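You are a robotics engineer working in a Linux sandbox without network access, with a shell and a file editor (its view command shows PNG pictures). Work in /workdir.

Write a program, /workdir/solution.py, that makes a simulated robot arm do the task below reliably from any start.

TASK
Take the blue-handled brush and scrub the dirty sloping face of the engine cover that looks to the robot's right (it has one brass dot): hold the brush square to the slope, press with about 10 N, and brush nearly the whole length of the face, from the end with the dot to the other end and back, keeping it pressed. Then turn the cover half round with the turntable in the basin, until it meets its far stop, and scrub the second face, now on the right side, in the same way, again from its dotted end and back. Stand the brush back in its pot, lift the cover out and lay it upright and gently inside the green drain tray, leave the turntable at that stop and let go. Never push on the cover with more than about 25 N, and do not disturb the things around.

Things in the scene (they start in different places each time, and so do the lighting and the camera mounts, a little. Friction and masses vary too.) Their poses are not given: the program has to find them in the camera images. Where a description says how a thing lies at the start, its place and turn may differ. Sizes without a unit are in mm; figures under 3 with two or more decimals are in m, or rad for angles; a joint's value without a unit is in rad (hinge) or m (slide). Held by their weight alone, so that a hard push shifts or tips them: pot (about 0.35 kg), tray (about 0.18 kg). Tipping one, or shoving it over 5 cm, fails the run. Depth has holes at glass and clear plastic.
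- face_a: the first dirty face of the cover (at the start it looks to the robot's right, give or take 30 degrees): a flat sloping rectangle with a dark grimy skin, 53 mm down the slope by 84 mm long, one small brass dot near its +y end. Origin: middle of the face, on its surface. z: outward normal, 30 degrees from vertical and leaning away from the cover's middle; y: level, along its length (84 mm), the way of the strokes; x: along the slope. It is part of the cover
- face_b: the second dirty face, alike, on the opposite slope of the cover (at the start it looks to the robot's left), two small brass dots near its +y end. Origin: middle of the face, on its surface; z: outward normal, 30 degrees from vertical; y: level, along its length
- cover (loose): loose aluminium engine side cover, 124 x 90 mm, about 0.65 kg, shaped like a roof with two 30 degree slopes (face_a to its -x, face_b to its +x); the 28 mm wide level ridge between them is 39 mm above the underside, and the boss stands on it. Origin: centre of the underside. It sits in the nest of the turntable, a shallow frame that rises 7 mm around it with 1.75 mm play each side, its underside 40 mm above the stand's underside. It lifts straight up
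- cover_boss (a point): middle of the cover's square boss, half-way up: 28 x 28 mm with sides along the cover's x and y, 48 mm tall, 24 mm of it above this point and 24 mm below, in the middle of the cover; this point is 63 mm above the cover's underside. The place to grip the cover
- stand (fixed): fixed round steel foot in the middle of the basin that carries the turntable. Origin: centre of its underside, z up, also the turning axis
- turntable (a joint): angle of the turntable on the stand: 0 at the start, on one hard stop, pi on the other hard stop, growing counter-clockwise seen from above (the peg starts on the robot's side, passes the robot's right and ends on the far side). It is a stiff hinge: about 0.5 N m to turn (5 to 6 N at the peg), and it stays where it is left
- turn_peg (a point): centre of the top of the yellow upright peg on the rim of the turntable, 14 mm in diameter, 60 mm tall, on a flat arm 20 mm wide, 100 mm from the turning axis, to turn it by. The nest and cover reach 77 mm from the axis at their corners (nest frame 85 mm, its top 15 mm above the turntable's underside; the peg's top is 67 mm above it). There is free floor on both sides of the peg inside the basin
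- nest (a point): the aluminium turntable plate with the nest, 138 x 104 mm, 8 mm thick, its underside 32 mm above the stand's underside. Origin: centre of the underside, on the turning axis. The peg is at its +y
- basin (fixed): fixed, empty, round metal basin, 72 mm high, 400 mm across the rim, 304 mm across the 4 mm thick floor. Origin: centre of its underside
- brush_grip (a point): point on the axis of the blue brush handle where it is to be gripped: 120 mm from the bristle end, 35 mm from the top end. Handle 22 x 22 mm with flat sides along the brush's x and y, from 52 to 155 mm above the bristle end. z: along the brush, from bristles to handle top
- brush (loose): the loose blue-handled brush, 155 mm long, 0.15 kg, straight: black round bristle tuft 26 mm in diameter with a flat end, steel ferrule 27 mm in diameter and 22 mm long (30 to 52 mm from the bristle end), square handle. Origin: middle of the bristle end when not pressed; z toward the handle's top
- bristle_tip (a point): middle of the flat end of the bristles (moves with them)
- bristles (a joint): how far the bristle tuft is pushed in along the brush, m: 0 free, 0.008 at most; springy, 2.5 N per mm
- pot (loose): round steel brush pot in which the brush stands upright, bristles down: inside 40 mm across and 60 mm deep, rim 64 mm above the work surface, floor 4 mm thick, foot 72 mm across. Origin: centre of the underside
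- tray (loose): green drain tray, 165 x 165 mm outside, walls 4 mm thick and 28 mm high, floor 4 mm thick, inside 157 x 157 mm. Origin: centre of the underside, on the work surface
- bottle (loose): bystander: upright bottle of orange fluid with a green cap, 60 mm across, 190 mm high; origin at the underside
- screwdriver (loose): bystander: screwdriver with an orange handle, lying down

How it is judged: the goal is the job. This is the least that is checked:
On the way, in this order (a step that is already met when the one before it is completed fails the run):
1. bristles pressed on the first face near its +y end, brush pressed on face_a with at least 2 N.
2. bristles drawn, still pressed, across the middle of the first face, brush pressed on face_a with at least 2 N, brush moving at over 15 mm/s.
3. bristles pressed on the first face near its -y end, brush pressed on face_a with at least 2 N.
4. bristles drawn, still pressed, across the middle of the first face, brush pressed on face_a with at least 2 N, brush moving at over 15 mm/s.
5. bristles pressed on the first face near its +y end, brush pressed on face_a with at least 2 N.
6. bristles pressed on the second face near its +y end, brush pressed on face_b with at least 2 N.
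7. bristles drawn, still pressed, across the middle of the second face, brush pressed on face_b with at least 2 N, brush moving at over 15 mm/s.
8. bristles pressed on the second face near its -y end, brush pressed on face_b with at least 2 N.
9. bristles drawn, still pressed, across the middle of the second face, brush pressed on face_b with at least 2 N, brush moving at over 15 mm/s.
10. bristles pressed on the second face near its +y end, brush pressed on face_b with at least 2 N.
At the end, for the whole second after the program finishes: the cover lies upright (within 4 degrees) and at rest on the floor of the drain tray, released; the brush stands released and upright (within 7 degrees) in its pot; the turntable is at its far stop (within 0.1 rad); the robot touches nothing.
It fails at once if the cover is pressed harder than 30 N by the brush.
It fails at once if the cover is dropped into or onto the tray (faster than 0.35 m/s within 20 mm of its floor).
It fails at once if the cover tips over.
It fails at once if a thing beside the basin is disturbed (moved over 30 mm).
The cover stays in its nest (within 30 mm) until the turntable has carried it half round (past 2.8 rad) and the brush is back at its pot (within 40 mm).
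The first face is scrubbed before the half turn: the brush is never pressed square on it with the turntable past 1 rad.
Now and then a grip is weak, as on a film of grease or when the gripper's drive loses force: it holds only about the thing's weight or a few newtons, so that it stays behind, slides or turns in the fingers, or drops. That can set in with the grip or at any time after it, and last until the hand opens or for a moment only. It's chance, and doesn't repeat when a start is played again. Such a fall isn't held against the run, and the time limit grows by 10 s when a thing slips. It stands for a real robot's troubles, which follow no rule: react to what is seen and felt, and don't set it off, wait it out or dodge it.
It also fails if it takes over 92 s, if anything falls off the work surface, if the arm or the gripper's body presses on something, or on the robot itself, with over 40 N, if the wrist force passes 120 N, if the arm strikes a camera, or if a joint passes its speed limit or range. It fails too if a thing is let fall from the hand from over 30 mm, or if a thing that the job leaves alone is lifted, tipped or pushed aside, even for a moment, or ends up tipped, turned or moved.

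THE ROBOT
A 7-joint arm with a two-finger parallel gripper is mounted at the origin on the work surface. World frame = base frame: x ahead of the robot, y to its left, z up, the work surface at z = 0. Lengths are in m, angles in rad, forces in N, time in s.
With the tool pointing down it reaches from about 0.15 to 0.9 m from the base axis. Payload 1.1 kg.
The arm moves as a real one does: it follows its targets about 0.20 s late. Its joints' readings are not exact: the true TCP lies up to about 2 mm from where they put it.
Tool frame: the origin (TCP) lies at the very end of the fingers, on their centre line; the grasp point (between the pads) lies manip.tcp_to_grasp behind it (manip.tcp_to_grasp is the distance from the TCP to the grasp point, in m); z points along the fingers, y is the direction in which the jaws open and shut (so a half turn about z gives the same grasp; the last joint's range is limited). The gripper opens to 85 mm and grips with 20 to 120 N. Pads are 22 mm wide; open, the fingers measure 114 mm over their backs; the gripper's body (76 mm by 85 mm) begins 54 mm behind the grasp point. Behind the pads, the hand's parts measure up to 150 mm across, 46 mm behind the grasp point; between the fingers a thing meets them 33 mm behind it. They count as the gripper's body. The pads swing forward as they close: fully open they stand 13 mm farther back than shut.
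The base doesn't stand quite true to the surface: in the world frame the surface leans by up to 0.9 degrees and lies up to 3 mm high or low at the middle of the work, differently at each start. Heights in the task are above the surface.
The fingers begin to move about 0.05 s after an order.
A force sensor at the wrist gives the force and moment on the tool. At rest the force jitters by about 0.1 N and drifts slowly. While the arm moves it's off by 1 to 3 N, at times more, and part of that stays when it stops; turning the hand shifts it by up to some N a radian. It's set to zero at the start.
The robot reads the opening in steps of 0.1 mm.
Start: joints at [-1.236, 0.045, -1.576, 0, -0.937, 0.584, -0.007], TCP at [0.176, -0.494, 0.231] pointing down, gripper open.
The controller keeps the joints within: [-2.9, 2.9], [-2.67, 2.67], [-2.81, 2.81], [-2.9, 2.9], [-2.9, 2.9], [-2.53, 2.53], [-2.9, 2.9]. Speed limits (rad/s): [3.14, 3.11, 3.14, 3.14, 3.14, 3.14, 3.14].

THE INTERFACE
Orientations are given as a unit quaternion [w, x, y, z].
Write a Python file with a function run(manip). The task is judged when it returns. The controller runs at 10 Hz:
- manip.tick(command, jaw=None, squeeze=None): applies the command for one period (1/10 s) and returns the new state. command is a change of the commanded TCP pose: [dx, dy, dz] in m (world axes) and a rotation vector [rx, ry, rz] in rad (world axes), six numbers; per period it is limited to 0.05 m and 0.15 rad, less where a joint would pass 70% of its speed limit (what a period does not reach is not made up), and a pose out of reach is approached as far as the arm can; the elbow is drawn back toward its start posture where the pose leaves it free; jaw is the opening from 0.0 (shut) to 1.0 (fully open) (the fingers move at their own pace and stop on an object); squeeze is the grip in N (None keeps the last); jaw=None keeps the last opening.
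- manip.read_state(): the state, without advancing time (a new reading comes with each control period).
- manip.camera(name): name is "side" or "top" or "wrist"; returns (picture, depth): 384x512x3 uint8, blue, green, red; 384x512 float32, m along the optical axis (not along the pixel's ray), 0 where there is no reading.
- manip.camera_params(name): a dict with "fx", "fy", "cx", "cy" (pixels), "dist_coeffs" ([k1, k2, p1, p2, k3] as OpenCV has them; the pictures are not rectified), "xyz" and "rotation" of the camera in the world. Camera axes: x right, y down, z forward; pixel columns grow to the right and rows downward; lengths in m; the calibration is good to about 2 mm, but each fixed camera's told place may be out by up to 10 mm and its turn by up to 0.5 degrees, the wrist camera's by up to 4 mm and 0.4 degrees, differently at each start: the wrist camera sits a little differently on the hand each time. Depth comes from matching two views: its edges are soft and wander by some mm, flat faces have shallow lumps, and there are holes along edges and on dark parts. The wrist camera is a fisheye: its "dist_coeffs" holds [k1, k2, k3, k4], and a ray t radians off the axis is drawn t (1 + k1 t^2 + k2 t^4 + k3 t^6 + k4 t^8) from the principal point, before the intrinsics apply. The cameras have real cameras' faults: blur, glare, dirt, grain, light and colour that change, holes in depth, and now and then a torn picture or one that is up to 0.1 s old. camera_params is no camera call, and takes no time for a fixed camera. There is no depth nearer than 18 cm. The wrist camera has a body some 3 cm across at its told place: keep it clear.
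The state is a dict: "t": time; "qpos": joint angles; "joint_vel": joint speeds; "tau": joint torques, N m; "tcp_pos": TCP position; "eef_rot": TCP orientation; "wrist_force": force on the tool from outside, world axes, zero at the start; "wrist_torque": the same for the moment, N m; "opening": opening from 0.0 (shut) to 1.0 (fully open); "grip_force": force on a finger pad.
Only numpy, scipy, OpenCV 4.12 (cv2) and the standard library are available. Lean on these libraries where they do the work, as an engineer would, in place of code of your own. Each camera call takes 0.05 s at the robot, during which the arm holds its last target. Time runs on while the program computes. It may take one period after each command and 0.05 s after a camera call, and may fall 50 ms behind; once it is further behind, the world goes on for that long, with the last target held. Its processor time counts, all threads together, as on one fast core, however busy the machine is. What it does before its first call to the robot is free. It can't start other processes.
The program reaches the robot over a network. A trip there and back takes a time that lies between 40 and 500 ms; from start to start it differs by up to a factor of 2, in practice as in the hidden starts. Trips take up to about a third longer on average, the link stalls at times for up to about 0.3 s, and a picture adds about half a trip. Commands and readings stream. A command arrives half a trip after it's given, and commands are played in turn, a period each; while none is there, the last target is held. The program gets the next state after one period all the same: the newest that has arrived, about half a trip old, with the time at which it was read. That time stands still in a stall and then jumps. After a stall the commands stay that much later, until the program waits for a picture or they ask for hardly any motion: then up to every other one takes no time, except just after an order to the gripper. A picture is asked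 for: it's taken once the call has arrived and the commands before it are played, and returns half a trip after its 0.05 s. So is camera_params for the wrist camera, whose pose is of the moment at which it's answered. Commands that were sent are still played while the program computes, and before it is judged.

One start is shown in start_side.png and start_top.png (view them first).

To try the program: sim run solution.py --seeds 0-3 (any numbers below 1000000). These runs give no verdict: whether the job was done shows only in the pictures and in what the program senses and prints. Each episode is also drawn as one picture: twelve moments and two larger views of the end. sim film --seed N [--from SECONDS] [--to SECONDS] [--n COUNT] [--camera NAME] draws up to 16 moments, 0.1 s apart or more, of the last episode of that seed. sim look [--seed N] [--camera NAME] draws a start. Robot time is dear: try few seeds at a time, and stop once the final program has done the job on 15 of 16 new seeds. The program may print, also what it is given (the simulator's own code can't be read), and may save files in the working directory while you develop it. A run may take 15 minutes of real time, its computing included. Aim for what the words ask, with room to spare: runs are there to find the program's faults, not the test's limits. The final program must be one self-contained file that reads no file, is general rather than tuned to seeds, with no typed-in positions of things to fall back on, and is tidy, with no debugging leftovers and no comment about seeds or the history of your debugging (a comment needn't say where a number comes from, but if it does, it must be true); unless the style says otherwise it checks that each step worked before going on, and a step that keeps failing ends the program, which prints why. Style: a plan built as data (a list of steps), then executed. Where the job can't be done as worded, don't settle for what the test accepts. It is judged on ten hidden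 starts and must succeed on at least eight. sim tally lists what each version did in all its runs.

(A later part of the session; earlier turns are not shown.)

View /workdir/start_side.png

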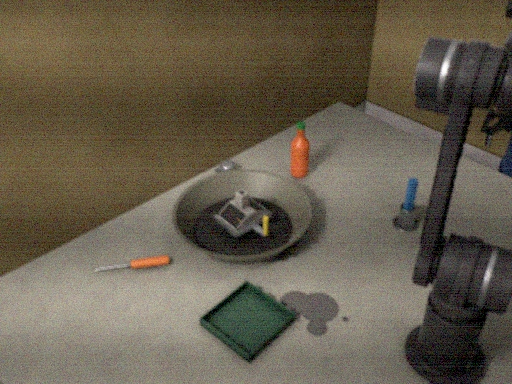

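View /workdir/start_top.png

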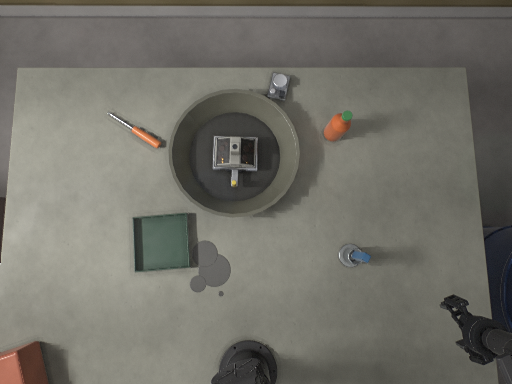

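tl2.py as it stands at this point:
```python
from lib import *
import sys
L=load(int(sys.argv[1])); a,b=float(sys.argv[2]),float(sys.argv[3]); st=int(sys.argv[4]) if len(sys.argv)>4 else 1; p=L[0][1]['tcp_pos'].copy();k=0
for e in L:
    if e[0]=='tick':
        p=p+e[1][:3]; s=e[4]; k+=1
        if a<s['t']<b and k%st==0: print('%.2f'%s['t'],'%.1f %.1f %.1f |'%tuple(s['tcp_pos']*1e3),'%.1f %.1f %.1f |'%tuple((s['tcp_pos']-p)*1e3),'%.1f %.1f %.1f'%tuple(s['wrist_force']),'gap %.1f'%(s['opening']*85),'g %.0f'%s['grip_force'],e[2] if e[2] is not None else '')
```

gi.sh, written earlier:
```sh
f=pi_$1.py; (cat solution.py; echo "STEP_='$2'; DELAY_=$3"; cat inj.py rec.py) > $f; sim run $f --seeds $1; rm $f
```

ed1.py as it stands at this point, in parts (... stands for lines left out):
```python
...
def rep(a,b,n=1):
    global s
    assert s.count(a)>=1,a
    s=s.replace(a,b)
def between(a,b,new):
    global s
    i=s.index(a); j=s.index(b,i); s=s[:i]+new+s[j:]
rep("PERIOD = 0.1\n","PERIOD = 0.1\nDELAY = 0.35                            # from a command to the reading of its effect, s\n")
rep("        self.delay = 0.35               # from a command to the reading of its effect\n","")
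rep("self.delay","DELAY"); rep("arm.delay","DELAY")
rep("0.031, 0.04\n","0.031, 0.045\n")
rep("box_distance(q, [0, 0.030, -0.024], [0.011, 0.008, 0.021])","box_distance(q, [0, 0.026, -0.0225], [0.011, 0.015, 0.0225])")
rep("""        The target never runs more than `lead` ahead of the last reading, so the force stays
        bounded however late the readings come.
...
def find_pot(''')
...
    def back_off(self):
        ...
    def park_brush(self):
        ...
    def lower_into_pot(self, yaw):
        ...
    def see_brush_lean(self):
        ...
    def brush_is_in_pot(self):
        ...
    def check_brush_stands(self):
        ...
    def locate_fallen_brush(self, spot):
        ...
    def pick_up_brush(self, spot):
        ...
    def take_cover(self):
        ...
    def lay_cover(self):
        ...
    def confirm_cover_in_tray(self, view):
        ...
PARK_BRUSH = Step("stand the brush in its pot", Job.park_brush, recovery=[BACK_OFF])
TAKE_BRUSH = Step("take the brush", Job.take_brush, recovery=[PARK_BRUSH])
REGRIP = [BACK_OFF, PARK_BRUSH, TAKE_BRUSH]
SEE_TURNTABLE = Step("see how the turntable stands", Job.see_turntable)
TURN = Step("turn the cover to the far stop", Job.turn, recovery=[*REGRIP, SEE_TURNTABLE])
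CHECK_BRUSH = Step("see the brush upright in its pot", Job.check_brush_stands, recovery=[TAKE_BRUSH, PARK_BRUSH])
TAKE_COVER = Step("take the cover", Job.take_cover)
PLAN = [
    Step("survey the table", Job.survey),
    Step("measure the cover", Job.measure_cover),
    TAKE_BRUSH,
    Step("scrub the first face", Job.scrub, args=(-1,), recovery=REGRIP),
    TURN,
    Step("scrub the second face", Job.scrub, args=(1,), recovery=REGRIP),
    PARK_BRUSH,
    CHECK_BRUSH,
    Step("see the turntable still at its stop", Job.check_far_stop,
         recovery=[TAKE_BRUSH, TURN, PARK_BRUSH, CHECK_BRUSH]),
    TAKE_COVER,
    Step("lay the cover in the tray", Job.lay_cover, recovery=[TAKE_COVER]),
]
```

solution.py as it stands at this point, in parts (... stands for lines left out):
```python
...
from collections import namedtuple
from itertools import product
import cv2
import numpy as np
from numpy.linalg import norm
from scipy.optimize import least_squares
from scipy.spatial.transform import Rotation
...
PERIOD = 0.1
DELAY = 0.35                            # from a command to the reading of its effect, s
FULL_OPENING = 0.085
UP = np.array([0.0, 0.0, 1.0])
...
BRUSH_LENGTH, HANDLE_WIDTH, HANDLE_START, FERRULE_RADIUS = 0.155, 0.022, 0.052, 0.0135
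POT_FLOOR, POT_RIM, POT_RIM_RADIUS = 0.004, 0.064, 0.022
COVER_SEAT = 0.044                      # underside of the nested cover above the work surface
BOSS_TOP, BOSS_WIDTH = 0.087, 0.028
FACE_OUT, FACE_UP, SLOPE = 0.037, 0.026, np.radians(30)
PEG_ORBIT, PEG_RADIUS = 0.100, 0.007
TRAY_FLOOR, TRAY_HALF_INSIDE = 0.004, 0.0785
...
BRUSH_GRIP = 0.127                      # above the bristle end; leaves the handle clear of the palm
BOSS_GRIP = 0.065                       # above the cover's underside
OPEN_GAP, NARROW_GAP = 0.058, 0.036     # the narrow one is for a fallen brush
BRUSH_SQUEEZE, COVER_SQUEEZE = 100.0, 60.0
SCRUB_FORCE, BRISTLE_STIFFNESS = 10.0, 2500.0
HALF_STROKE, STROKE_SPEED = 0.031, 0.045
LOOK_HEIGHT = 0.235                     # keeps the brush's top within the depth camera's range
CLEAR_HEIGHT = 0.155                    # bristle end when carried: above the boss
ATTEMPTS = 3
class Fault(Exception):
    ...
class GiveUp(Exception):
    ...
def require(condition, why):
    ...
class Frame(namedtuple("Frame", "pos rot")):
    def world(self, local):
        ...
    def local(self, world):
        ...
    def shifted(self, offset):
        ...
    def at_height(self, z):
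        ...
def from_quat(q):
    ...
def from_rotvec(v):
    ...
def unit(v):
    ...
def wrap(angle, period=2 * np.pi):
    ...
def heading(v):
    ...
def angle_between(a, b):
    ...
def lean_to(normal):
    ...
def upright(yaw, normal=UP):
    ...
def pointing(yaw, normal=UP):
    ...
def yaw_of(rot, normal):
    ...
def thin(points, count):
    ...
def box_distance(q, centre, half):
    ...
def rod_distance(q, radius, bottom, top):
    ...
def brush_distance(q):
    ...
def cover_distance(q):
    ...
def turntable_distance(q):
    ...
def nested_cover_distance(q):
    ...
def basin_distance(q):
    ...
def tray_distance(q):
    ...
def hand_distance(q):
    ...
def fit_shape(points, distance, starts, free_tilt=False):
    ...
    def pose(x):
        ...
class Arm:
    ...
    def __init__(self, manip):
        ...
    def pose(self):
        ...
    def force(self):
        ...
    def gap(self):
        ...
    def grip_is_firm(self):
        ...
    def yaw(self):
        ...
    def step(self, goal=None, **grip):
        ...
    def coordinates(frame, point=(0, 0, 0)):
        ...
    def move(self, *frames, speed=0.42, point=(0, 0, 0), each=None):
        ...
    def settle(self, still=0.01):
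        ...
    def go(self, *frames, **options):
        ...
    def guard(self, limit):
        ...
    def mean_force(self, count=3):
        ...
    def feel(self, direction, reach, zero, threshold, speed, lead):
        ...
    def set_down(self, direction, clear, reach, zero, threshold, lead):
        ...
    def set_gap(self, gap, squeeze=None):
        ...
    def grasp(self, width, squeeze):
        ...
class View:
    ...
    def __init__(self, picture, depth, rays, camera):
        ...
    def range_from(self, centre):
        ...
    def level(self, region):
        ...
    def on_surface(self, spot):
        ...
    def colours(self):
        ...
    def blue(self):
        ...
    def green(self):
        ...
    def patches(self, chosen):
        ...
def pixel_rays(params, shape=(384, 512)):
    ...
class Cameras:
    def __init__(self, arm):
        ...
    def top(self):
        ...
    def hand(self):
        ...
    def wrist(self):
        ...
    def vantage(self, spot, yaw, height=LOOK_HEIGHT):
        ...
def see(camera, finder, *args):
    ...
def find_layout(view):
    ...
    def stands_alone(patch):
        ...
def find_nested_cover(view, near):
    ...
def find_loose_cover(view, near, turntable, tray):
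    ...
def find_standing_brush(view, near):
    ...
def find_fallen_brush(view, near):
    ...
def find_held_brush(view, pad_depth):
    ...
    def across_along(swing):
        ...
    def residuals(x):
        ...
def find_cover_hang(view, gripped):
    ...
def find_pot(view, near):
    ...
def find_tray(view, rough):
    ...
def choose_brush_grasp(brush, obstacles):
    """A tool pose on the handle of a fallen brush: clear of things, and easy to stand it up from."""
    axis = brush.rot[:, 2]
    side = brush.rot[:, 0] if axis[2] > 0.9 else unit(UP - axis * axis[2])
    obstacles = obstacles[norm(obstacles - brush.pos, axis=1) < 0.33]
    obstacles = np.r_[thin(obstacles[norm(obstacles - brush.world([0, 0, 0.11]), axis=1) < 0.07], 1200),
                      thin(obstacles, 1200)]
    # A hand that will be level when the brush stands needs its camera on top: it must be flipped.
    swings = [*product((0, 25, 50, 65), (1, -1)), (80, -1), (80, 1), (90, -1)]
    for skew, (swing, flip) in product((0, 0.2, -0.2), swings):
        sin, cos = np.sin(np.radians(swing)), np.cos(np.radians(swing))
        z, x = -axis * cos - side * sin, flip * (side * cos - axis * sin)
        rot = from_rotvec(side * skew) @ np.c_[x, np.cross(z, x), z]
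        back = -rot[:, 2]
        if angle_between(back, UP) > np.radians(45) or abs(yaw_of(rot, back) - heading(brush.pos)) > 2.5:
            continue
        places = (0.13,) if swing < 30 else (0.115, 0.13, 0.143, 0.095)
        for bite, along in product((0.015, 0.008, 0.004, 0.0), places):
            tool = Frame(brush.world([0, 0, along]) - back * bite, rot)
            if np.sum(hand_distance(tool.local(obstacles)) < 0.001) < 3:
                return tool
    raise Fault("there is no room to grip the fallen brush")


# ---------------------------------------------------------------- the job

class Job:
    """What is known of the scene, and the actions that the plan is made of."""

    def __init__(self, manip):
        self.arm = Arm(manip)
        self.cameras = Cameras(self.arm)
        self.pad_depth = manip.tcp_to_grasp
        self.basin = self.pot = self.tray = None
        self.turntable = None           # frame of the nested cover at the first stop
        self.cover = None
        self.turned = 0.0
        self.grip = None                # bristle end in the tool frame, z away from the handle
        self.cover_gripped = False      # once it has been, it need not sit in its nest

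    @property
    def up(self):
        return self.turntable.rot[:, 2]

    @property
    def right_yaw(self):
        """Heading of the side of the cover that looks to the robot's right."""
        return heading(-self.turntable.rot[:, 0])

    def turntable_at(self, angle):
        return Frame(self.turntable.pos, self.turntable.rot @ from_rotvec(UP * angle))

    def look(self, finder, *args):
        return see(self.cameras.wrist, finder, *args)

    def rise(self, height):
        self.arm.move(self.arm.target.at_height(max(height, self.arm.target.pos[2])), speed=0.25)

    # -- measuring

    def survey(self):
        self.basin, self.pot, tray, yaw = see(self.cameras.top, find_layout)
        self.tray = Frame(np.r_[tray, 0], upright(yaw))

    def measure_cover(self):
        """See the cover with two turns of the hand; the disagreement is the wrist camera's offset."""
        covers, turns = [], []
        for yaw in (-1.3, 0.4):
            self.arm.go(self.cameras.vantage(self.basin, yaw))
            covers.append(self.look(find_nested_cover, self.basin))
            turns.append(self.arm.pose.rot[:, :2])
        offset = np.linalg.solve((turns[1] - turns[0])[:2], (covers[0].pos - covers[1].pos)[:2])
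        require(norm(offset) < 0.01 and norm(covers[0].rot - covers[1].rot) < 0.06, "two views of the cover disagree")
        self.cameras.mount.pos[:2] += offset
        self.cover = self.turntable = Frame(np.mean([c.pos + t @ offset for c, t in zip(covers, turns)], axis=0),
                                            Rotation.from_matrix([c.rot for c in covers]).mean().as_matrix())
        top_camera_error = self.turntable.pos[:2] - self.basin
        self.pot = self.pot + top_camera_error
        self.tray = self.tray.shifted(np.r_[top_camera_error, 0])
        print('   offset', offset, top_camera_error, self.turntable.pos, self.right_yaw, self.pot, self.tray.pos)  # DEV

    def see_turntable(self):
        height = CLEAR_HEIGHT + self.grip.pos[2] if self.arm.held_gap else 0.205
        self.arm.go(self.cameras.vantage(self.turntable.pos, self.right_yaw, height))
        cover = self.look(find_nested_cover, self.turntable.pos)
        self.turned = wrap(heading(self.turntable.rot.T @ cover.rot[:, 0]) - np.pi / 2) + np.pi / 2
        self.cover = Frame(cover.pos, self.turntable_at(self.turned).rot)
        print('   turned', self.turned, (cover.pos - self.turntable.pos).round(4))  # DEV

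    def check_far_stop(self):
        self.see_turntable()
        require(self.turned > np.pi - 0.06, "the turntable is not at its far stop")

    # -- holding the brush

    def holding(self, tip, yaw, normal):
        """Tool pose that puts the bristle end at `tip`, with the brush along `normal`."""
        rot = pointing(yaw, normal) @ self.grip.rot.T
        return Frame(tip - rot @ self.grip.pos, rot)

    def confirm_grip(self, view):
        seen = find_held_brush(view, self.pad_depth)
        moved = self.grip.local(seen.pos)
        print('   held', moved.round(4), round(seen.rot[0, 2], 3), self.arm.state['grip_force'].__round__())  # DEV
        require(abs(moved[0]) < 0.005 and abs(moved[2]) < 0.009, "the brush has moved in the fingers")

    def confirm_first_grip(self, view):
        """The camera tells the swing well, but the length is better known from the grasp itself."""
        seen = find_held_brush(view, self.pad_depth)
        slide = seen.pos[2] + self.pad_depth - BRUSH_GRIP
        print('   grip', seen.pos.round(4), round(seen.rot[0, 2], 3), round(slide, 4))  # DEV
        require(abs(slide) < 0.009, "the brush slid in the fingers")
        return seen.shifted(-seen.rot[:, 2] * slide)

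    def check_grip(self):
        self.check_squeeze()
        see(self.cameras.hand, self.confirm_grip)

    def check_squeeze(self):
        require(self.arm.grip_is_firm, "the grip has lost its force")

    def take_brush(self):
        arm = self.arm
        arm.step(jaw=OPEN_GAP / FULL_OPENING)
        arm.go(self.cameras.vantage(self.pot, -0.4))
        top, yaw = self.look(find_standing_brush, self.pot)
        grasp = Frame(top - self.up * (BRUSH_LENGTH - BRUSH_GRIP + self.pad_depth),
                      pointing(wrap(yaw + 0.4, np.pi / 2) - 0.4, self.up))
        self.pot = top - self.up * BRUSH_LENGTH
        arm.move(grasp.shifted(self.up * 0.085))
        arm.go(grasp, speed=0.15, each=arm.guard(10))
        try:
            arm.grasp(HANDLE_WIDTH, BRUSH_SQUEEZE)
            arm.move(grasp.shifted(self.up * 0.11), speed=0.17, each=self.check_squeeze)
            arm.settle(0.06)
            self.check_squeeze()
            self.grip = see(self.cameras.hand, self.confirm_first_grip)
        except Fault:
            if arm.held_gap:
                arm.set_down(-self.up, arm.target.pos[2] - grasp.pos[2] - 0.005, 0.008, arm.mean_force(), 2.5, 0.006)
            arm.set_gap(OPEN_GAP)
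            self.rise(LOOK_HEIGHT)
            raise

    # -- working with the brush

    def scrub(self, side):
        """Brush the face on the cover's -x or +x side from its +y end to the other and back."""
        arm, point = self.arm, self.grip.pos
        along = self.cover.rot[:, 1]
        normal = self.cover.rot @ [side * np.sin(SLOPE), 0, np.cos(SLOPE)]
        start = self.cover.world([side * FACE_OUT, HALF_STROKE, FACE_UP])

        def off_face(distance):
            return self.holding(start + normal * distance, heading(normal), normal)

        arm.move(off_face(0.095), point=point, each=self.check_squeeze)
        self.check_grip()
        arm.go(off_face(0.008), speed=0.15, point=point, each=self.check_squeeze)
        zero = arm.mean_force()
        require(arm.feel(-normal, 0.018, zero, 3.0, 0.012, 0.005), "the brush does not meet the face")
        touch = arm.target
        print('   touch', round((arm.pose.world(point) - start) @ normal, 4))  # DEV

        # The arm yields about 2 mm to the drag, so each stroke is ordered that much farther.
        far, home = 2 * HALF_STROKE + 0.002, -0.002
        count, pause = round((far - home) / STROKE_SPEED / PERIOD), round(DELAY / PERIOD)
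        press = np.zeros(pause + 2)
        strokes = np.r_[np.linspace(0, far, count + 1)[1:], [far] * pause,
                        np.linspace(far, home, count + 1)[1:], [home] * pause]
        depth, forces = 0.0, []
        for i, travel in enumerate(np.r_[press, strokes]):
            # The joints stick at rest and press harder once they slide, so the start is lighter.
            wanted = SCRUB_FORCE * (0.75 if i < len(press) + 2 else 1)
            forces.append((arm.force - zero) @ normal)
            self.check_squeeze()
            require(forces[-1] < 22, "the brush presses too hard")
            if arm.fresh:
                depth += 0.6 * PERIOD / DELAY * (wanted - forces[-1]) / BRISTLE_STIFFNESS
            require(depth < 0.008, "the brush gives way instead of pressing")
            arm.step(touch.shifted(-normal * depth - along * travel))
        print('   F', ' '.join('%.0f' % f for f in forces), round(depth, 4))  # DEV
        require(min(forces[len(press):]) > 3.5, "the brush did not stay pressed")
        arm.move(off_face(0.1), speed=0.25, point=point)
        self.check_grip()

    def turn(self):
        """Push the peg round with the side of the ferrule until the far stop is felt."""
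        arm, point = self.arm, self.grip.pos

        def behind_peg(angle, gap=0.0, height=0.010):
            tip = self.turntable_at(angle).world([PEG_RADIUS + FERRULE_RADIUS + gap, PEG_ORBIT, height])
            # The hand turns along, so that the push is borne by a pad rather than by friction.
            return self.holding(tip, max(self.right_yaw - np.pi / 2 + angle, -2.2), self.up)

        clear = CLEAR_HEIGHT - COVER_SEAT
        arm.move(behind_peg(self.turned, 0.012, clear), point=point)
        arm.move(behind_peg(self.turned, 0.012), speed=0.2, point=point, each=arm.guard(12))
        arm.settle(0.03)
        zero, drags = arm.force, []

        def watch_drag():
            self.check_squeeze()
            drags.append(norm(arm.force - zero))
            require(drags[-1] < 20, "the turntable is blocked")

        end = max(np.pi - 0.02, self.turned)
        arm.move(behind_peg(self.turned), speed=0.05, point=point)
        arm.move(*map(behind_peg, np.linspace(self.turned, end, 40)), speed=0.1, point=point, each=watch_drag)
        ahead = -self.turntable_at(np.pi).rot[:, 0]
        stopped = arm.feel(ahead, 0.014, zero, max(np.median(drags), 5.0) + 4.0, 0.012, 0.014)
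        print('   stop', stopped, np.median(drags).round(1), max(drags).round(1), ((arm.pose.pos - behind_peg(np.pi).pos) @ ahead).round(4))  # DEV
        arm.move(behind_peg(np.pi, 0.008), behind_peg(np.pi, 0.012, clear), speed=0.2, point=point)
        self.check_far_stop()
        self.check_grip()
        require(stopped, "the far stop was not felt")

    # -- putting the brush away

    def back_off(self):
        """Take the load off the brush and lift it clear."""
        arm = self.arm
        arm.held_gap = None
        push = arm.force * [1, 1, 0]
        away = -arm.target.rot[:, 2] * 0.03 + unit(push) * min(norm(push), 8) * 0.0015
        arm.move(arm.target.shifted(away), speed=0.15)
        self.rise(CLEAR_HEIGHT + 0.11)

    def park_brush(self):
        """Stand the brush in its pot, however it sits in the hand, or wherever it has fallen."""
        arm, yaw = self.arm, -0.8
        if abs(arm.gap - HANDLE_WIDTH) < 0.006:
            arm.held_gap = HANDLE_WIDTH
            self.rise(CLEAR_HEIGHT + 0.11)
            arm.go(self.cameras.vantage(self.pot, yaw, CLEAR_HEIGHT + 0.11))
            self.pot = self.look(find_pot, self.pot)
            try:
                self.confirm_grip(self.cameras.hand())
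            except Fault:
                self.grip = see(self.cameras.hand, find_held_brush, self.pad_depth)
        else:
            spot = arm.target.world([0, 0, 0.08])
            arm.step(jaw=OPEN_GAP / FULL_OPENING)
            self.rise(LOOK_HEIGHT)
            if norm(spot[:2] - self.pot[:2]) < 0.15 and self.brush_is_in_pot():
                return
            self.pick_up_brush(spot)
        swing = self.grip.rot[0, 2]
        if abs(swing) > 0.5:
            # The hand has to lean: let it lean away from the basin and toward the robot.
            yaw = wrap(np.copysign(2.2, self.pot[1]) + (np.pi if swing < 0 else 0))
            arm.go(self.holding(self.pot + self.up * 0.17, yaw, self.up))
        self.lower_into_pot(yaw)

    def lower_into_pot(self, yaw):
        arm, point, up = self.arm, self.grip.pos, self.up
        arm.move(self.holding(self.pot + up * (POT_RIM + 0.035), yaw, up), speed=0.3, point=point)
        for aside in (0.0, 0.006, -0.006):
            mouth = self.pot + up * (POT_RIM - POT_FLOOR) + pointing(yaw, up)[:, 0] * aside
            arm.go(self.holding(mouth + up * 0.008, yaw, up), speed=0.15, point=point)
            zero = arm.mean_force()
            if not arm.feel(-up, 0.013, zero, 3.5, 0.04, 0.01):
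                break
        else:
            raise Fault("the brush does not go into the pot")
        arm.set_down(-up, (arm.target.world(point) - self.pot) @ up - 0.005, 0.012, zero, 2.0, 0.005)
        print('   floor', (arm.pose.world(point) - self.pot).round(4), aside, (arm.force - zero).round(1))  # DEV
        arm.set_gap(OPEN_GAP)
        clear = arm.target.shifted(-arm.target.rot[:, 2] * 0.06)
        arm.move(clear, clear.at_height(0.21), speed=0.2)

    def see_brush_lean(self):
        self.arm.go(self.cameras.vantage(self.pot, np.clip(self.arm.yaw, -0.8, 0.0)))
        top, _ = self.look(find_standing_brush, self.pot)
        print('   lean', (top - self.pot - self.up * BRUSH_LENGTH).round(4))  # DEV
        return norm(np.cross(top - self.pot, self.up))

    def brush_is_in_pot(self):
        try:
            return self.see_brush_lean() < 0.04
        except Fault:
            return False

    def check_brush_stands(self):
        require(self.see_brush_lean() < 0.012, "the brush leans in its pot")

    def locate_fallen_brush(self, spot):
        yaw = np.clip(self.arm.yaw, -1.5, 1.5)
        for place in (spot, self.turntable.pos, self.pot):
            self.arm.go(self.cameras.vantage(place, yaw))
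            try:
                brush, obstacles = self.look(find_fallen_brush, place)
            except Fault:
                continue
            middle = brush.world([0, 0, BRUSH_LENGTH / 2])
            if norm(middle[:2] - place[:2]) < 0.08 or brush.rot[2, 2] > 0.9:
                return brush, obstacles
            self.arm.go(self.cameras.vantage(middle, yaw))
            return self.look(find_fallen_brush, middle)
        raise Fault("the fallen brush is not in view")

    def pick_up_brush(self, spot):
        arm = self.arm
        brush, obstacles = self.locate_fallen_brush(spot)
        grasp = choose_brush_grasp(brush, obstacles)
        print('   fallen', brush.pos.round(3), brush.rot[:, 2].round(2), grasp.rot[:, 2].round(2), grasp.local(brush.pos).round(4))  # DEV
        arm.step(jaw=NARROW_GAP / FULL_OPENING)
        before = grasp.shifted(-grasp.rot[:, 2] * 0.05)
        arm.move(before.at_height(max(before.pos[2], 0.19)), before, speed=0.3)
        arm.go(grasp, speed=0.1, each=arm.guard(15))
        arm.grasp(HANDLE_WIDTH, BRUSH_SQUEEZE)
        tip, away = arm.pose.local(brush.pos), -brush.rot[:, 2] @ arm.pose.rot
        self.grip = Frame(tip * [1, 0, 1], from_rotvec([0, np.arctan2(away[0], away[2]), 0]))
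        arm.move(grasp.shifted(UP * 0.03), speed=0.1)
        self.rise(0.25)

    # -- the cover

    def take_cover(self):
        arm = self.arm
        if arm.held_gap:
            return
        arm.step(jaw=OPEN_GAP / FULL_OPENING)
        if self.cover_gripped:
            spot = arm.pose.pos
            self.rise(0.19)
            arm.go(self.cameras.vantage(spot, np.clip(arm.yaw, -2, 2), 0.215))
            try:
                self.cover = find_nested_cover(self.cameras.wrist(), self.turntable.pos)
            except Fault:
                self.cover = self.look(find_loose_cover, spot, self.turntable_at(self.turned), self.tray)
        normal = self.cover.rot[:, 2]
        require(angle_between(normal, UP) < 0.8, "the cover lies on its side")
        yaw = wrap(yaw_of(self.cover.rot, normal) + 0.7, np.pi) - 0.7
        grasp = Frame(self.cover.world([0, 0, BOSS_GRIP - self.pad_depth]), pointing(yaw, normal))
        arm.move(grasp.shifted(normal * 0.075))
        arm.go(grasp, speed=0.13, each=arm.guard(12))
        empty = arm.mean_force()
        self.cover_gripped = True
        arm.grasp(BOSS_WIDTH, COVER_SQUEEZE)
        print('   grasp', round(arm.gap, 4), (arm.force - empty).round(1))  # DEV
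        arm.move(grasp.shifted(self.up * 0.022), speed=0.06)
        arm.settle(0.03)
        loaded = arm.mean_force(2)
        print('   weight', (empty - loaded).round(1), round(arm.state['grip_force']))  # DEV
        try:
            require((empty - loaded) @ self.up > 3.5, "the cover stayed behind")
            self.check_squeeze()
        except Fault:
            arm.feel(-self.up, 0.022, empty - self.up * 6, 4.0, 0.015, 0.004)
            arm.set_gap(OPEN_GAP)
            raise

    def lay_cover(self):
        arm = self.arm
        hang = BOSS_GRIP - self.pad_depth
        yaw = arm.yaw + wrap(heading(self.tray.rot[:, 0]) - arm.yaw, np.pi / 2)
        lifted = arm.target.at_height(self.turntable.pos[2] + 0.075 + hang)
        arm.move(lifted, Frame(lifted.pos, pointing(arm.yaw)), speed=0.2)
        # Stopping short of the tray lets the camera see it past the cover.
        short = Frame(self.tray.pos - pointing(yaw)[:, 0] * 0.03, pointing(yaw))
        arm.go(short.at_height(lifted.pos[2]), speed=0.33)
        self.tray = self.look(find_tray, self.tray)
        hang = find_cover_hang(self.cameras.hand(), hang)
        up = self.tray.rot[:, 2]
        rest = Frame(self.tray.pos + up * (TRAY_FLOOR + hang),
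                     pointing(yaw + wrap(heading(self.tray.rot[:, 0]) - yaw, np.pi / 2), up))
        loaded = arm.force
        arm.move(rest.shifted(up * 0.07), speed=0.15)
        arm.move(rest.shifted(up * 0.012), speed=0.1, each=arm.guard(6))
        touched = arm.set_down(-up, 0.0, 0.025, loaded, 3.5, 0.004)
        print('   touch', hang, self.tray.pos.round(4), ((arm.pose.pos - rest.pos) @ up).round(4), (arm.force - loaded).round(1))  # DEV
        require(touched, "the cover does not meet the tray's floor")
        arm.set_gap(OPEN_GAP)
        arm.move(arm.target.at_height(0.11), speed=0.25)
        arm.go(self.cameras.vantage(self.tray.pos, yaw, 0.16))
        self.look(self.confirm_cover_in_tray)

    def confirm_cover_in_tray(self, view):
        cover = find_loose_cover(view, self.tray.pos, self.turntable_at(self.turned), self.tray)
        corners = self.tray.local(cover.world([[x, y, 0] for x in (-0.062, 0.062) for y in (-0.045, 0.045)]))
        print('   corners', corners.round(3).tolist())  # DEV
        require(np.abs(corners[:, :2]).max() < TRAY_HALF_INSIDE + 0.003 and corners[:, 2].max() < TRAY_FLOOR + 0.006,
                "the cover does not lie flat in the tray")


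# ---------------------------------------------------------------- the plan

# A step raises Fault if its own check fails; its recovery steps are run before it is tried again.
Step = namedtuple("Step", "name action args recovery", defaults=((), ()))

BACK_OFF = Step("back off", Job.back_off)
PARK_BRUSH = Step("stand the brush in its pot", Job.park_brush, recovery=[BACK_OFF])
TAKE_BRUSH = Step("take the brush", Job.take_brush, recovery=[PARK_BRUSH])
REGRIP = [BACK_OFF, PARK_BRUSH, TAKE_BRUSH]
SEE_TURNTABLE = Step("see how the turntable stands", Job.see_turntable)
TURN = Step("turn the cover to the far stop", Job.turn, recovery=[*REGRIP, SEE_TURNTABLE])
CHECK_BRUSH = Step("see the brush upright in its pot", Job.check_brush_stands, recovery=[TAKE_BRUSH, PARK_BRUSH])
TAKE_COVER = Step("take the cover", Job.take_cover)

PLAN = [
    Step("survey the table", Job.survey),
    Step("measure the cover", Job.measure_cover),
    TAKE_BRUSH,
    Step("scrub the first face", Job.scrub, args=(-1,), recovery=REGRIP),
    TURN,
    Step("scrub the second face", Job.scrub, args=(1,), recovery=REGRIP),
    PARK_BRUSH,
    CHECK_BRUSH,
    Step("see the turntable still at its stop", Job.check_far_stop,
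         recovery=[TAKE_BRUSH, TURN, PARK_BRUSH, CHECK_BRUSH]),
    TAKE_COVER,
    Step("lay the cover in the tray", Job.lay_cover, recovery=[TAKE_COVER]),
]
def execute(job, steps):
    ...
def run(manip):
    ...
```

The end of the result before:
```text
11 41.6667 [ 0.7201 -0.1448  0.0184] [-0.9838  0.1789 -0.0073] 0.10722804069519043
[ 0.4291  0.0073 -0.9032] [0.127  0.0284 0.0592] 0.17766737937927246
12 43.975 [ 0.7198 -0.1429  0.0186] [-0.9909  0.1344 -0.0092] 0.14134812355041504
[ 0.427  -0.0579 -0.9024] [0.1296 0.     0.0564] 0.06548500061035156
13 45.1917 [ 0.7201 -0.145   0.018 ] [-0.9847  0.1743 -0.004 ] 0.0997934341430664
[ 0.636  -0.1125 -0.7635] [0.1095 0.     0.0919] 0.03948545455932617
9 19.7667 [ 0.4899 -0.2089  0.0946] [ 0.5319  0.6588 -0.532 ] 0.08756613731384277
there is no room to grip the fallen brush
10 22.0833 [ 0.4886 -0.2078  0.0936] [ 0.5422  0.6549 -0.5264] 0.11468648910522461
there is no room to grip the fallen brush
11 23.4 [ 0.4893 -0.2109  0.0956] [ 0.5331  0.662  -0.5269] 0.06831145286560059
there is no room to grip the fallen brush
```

```bash
cd /workdir; cat > ed5.py <<'E'
exec(open('ed1.py').read().split('rep("PERIOD')[0])
rep("""        arm.move(grasp.shifted(UP * 0.03), speed=0.1)
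""","""        # Beside the turntable, the brush may lie partly under the nest: draw it outward first.
        outward = (brush.world([0, 0, BRUSH_LENGTH / 2]) - self.turntable.pos) * [1, 1, 0]
        aside = unit(outward) * 0.018 * (norm(outward) < 0.115)
        arm.move(grasp.shifted(aside + UP * 0.008), grasp.shifted(aside + UP * 0.04), speed=0.1)
""")
open('solution.py','w').write(s)
E
python3 ed5.py; sh gi.sh 9 "second face" 45 | grep -v "held\|offset\| F "| tail -32; sh gi.sh 10 "lay the cover" 17 | grep -v "held\|offset" | tail -22
```

```text
seed 9: ran (50.73 s, 0.4 s of it while the program computed)
  peaks (forces smoothed over 0.04 s; joint_speed as a share of its limit): {'wrist_N': 76.65, 'joint_speed': 0.5}
  printed:
      0.0 s  done: survey the table
      5.0 s  done: measure the cover
       grip [0.     0.     0.1116] -0.007 0.0033
     11.1 s  done: take the brush
       touch 0.0002
     19.8 s  done: scrub the first face
       stop True 5.2 6.6 0.0004
       turned 3.1554346281287717 [ 0.001  -0.0017 -0.0001]
     30.2 s  done: turn the cover to the far stop
       touch 0.0004
       INJECT
     35.0 s  failed to scrub the second face: the grip has lost its force
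     36.1 s  done: back off
       fallen [ 0.727 -0.132  0.019] [-1.    0.07  0.02] [ 0.63 -0.04 -0.78] [0.1095 0.     0.0919]
     43.1 s  failed to stand the brush in its pot: it slipped out of the fingers
     44.5 s  done: back off
     46.6 s  failed to stand the brush in its pot: there is no room to grip the fallen brush
     47.6 s  done: back off
     49.2 s  failed to stand the brush in its pot: there is no room to grip the fallen brush
    stopped: could not stand the brush in its pot: there is no room to grip the fallen brush
    log 13
seed 9 drawn, picture: /workdir/pics/film_15_9.png
1 run
     19.9 s  done: scrub the first face
       stop True 5.5 6.3 -0.0001
       turned 3.148236801165753 [-0.001  -0.0021 -0.0005]
     29.8 s  done: turn the cover to the far stop
       touch 0.001
       F 4 6 7 7 8 8 8 9 12 14 13 14 13 12 12 11 11 11 11 10 10 10 10 10 10 10 10 10 11 10 10 10 10 10 11 10 10 10 11 10 11 -0.0016
     38.1 s  done: scrub the second face
       floor [ 0.0002 -0.0009 -0.0004] 0.0 [-0.6  0.2  5.2]
     46.1 s  done: stand the brush in its pot
       lean [ 0.0007 -0.0001 -0.0003]
     47.4 s  done: see the brush upright in its pot
       turned 3.141072136942066 [ 0.0006  0.0008 -0.0004]
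     49.3 s  done: see the turntable still at its stop
       grasp 0.0273 [-0.   0.2  2.2]
       weight [-0.1 -0.2  3.7] 50
     53.1 s  done: take the cover
     53.6 s  failed to lay the cover in the tray: it slipped out of the fingers
       INJECT
     56.3 s  failed to take the cover: the hand met an obstacle
    log 14
seed 10 drawn, picture: /workdir/pics/film_16_10.png
1 run
```

```bash
cd /workdir; python3 tl2.py 13 40.5 43.5; echo; python3 tl2.py 14 50.8 70; sh -c 'sim tally' | tail -15
```

View /workdir/pics/film_16_10.png

```text
40.52 554.7 -117.0 63.2 | -8.6 3.3 16.2 | -0.4 0.3 -0.8 gap 36.0 g 0 
40.62 557.1 -118.1 58.1 | -11.4 2.6 17.6 | -0.4 -0.0 -0.0 gap 36.0 g 0 
40.72 559.2 -118.6 50.3 | -14.6 2.5 16.2 | -0.6 -0.0 -0.9 gap 36.0 g 0 
40.82 563.2 -118.9 43.3 | -15.8 2.5 15.7 | -0.3 0.2 -0.2 gap 36.0 g 0 
40.92 568.5 -119.5 37.2 | -14.0 2.1 13.9 | 0.0 0.5 -0.3 gap 36.0 g 0 
41.02 573.5 -120.2 31.3 | -10.7 1.6 10.1 | -0.5 0.3 -0.2 gap 36.0 g 0 
41.12 577.3 -120.7 26.4 | -7.0 1.1 5.2 | 0.3 0.2 -0.3 gap 36.0 g 0 
41.22 579.9 -121.3 23.5 | -4.3 0.5 2.4 | -0.4 0.3 -0.4 gap 36.0 g 0 
41.32 582.1 -121.8 22.7 | -2.2 -0.1 1.5 | -0.4 0.2 -0.2 gap 36.0 g 0 
41.42 583.4 -122.0 22.5 | -0.9 -0.3 1.3 | -0.4 0.4 -0.4 gap 36.0 g 0 
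41.52 584.0 -122.1 22.3 | -0.3 -0.3 1.1 | -0.2 0.1 -0.3 gap 36.0 g 0 
41.62 584.3 -122.1 22.2 | 0.0 -0.3 1.0 | -0.5 0.4 -0.5 gap 35.5 g 0 0.0
41.72 584.7 -122.3 22.3 | 0.4 -0.5 1.1 | -1.1 -1.1 1.7 gap 25.7 g 26 
41.83 585.1 -122.4 22.5 | 0.8 -0.7 1.3 | -1.0 -1.3 0.9 gap 25.6 g 26 
41.92 585.0 -122.3 22.4 | 0.8 -0.5 1.2 | -1.4 -2.0 1.5 gap 25.6 g 26 
42.02 585.2 -122.1 22.5 | 1.5 -0.4 0.6 | -0.7 -1.5 1.9 gap 20.8 g 87 
42.12 585.0 -121.9 22.5 | 1.3 -0.1 0.5 | -0.1 -1.6 2.4 gap 20.7 g 87 
42.22 584.7 -121.8 22.3 | 1.1 -0.1 0.4 | 0.4 -1.4 3.7 gap 20.7 g 87 
42.33 584.4 -121.8 22.2 | 0.8 -0.1 0.3 | 0.5 -0.6 5.5 gap 20.7 g 88 
42.42 584.3 -121.9 22.2 | 0.1 2.4 -0.8 | 0.8 -0.8 5.1 gap 20.7 g 88 
42.52 584.2 -122.1 22.3 | -1.1 7.5 -2.8 | 0.4 0.2 4.4 gap 20.7 g 88 
42.62 583.9 -124.2 22.7 | -2.7 11.2 -6.9 | -0.3 0.6 0.4 gap 20.7 g 86 
42.72 583.8 -127.5 23.8 | -3.5 11.2 -12.1 | -0.3 0.4 -1.0 gap 20.6 g 86 
42.82 584.6 -132.5 26.6 | -2.9 7.0 -17.4 | -0.5 0.2 -1.9 gap 18.6 g 90 
42.92 583.7 -134.8 30.4 | -3.9 4.7 -22.2 | 3.9 -1.1 -23.4 gap 17.1 g 90 
43.02 580.1 -134.2 32.7 | -7.4 5.3 -25.6 | 6.6 -3.1 -40.4 gap 16.0 g 90 
43.12 576.0 -132.4 35.3 | -11.5 7.0 -25.9 | 9.3 -2.5 -53.8 gap 15.4 g 91 
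43.22 572.3 -130.9 36.7 | -14.0 8.8 -28.4 | -8.0 0.6 -33.4 gap 15.0 g 94 
43.32 569.7 -129.8 38.4 | -14.2 10.5 -34.4 | 11.7 -0.3 -66.2 gap 14.4 g 94 
43.42 566.2 -128.6 40.6 | -15.2 12.4 -40.0 | -2.8 -2.4 -46.0 gap 13.8 g 97 

50.87 560.4 9.6 92.6 | -0.3 -0.4 3.9 | -0.1 0.1 0.2 gap 58.0 g 0 
50.98 560.8 9.6 90.5 | 0.0 -0.4 1.9 | -0.1 -0.4 -0.3 gap 58.0 g 0 
51.08 561.1 9.6 90.2 | 0.4 -0.4 1.5 | -0.1 -0.1 -0.1 gap 58.0 g 0 
51.17 561.1 9.6 90.0 | 0.4 -0.4 1.3 | -0.3 -0.0 -0.2 gap 58.0 g 0 
51.27 561.1 9.6 89.8 | 0.3 -0.4 1.1 | -0.2 -0.0 -0.2 gap 58.0 g 0 
51.38 561.0 9.6 89.6 | 0.2 -0.4 0.9 | -0.2 -0.4 0.2 gap 57.4 g 0 0.0
51.48 560.9 9.6 89.5 | 0.2 -0.4 0.8 | -0.2 0.0 -0.0 gap 43.6 g 0 
51.58 560.8 9.7 89.4 | 0.1 -0.3 0.7 | -1.9 0.2 0.9 gap 28.7 g 0 
51.67 561.1 9.6 89.5 | 0.4 -0.4 0.8 | -0.9 0.4 4.6 gap 27.6 g 32 
51.77 561.2 9.6 89.4 | 0.4 -0.4 0.8 | 0.0 -0.2 2.4 gap 27.6 g 31 
51.88 561.2 9.6 89.4 | 0.4 -0.4 -0.2 | -0.2 -0.0 2.2 gap 27.3 g 55 
51.98 561.2 9.6 89.4 | 0.4 -0.4 -0.2 | -0.2 -0.0 2.3 gap 27.3 g 55 
52.07 561.2 9.6 89.4 | 0.4 -0.4 -0.2 | -0.3 0.2 2.1 gap 27.3 g 55 
52.17 561.2 9.6 89.4 | 0.4 -0.4 -0.2 | -0.2 0.1 2.1 gap 27.3 g 55 
52.27 561.2 9.6 89.4 | 0.4 -0.4 -2.0 | 0.1 -0.0 2.2 gap 27.3 g 55 
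52.38 561.2 9.6 89.4 | 0.4 -0.3 -5.5 | 0.0 0.1 2.1 gap 27.3 g 55 
52.48 561.0 9.6 89.4 | 0.1 -0.2 -10.7 | 1.7 -0.2 -0.0 gap 27.3 g 51 
52.58 558.9 9.6 90.7 | -2.0 -0.2 -14.7 | 1.7 -1.1 -5.1 gap 27.3 g 50 
52.67 559.0 9.5 96.1 | -1.9 -0.2 -12.8 | 0.9 0.1 -4.3 gap 27.3 g 49 
52.77 559.4 9.6 102.4 | -1.6 -0.1 -8.3 | -1.1 0.5 -3.3 gap 27.3 g 39 
52.88 560.5 9.6 107.3 | -0.5 -0.1 -3.4 | -0.5 -0.2 -2.3 gap 27.3 g 33 
52.98 560.9 9.6 109.8 | -0.1 -0.1 -0.9 | -0.1 -0.1 -3.8 gap 26.9 g 50 
53.08 560.9 9.5 110.6 | -0.1 -0.1 -0.1 | -0.0 0.3 -3.9 gap 26.9 g 50 
53.17 560.9 9.4 110.9 | -0.1 -0.2 -6.2 | -0.2 0.5 -3.9 gap 26.9 g 50 
53.27 560.8 9.4 112.3 | -0.2 -0.3 -17.7 | 0.6 -0.2 -3.8 gap 26.9 g 50 
53.38 560.5 9.4 117.8 | -0.5 -0.3 -29.9 | 0.0 -0.7 -4.2 gap 26.7 g 50 
53.48 560.6 9.4 129.0 | -0.4 -0.3 -30.1 | -0.2 0.4 -4.1 gap 25.7 g 50 
53.58 562.2 8.9 144.1 | 1.3 -0.8 -20.0 | -0.1 -0.5 0.5 gap 12.3 g 0 
53.67 562.7 8.4 156.1 | 1.7 -1.3 -8.0 | 0.1 -0.5 0.2 gap 0.8 g 0 0.6823529411764706
53.77 562.3 8.7 161.9 | 1.3 -1.0 -6.5 | 0.1 0.3 0.2 gap 13.6 g 0 
53.88 561.2 9.1 164.7 | 0.2 -0.6 -12.4 | -0.3 -0.1 -0.4 gap 29.6 g 0 
53.98 560.5 9.2 168.4 | -0.5 -0.4 -17.2 | -0.3 0.2 -0.2 gap 44.5 g 0 
54.08 560.7 9.3 175.4 | -0.3 -0.4 -14.6 | 0.0 -0.3 -0.2 gap 57.6 g 0 
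54.17 561.4 9.3 183.2 | -2.6 -8.9 -9.6 | 0.7 0.0 0.2 gap 58.0 g 0 
54.27 562.1 10.9 188.8 | -7.8 -24.2 -9.6 | 0.1 -0.3 0.3 gap 58.0 g 0 
54.38 564.5 18.2 194.7 | -14.2 -42.3 -12.0 | -0.6 -0.8 0.2 gap 58.0 g 0 
54.48 570.0 33.1 201.4 | -14.7 -44.3 -10.8 | -1.1 -1.2 -0.2 gap 58.0 g 0 
54.58 576.6 52.7 207.4 | -11.1 -33.3 -7.6 | -0.4 -0.0 0.0 gap 58.0 g 0 
54.67 581.8 69.5 212.2 | -5.9 -16.5 -2.8 | 0.4 0.2 0.3 gap 58.0 g 0 
54.77 584.9 79.1 214.4 | -2.7 -6.9 -0.6 | 0.5 0.6 0.3 gap 58.0 g 0 0.5
54.87 586.4 83.2 215.2 | -1.3 -2.7 0.2 | 0.1 0.4 -0.1 gap 44.9 g 0 
54.98 586.9 84.3 215.4 | -0.8 -1.6 0.4 | -0.0 -0.1 0.4 gap 42.4 g 0 
55.08 587.2 84.6 215.6 | -0.4 -1.4 0.6 | 0.0 -0.5 0.2 gap 41.9 g 0 0.0
55.29 587.6 85.0 215.7 | 2.9 7.7 6.4 | -0.0 -0.3 0.1 gap 10.6 g 0 
55.39 587.7 84.6 215.6 | 8.9 24.4 17.7 | 0.3 0.2 0.9 gap 0.1 g 0 
55.49 586.3 77.5 209.8 | 16.3 43.1 29.0 | 0.3 1.5 0.3 gap 0.0 g 0 
55.59 580.6 61.4 198.4 | 16.4 44.2 29.0 | -0.2 0.5 0.3 gap 0.0 g 0 
55.69 573.2 41.1 185.2 | 11.9 32.5 21.5 | -0.5 0.1 -0.3 gap 0.0 g 0 
55.79 566.9 23.8 174.1 | 5.7 15.3 14.5 | -1.0 -0.3 -0.3 gap 0.0 g 0 
55.89 563.3 13.8 166.8 | 2.2 5.1 15.6 | -0.5 -1.2 -0.2 gap 0.0 g 0 
55.99 562.5 10.2 161.5 | 1.5 1.4 22.8 | -0.1 -0.8 0.0 gap 0.0 g 0 
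56.09 562.9 9.3 155.8 | 2.0 0.4 29.6 | 0.1 -0.2 1.0 gap 0.0 g 0 
56.19 562.7 9.2 145.4 | 1.9 0.1 31.7 | 0.2 0.4 0.5 gap 0.0 g 0 
56.29 561.9 9.1 132.4 | 1.2 -0.1 31.2 | -8.3 -0.9 87.7 gap 0.0 g 54 
56.38 564.5 9.0 132.3 | 3.8 -0.2 31.0 | -18.1 -1.6 94.8 gap 0.0 g 47 0.6823529411764706
version 1, probe0.py: 1 runs, on seeds 2; peak wrist force 0 N, highest fall 0 mm, largest shift of a thing to be left alone 0 mm
version 2, p.py: 1 runs, on seeds 2; peak wrist force 1 N, highest fall 0 mm, largest shift of a thing to be left alone 0 mm
version 3, p.py: 1 runs, on seeds 2; peak wrist force 14 N, highest fall 0 mm, largest shift of a thing to be left alone 0 mm
version 4, p.py: 2 runs, on seeds 1-2; peak wrist force 19 N, highest fall 3 mm, largest shift of a thing to be left alone 0 mm
version 5, p.py: 4 runs, on seeds 3-6; peak wrist force 20 N, highest fall 4 mm, largest shift of a thing to be left alone 0 mm
version 6, pi_7.py: 1 runs, on seeds 7; peak wrist force 2 N, highest fall 37 mm, largest shift of a thing to be left alone 0 mm
version 7, pi_8.py: 1 runs, on seeds 8; peak wrist force 13 N, highest fall 25 mm, largest shift of a thing to be left alone 0 mm
version 8, pi_2.py: 2 runs, on seeds 2,7; peak wrist force 12 N, highest fall 100 mm, largest shift of a thing to be left alone 0 mm
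version 9, pi_9.py: 1 runs, on seeds 9; peak wrist force 14 N, highest fall 26 mm, largest shift of a thing to be left alone 0 mm
version 10, pi_9.py: 1 runs, on seeds 9; peak wrist force 77 N, highest fall 26 mm, largest shift of a thing to be left alone 0 mm
version 11, pi_10.py: 1 runs, on seeds 10; peak wrist force 121 N, highest fall 0 mm, largest shift of a thing to be left alone 0 mm
The program as it stands hasn't run.
```

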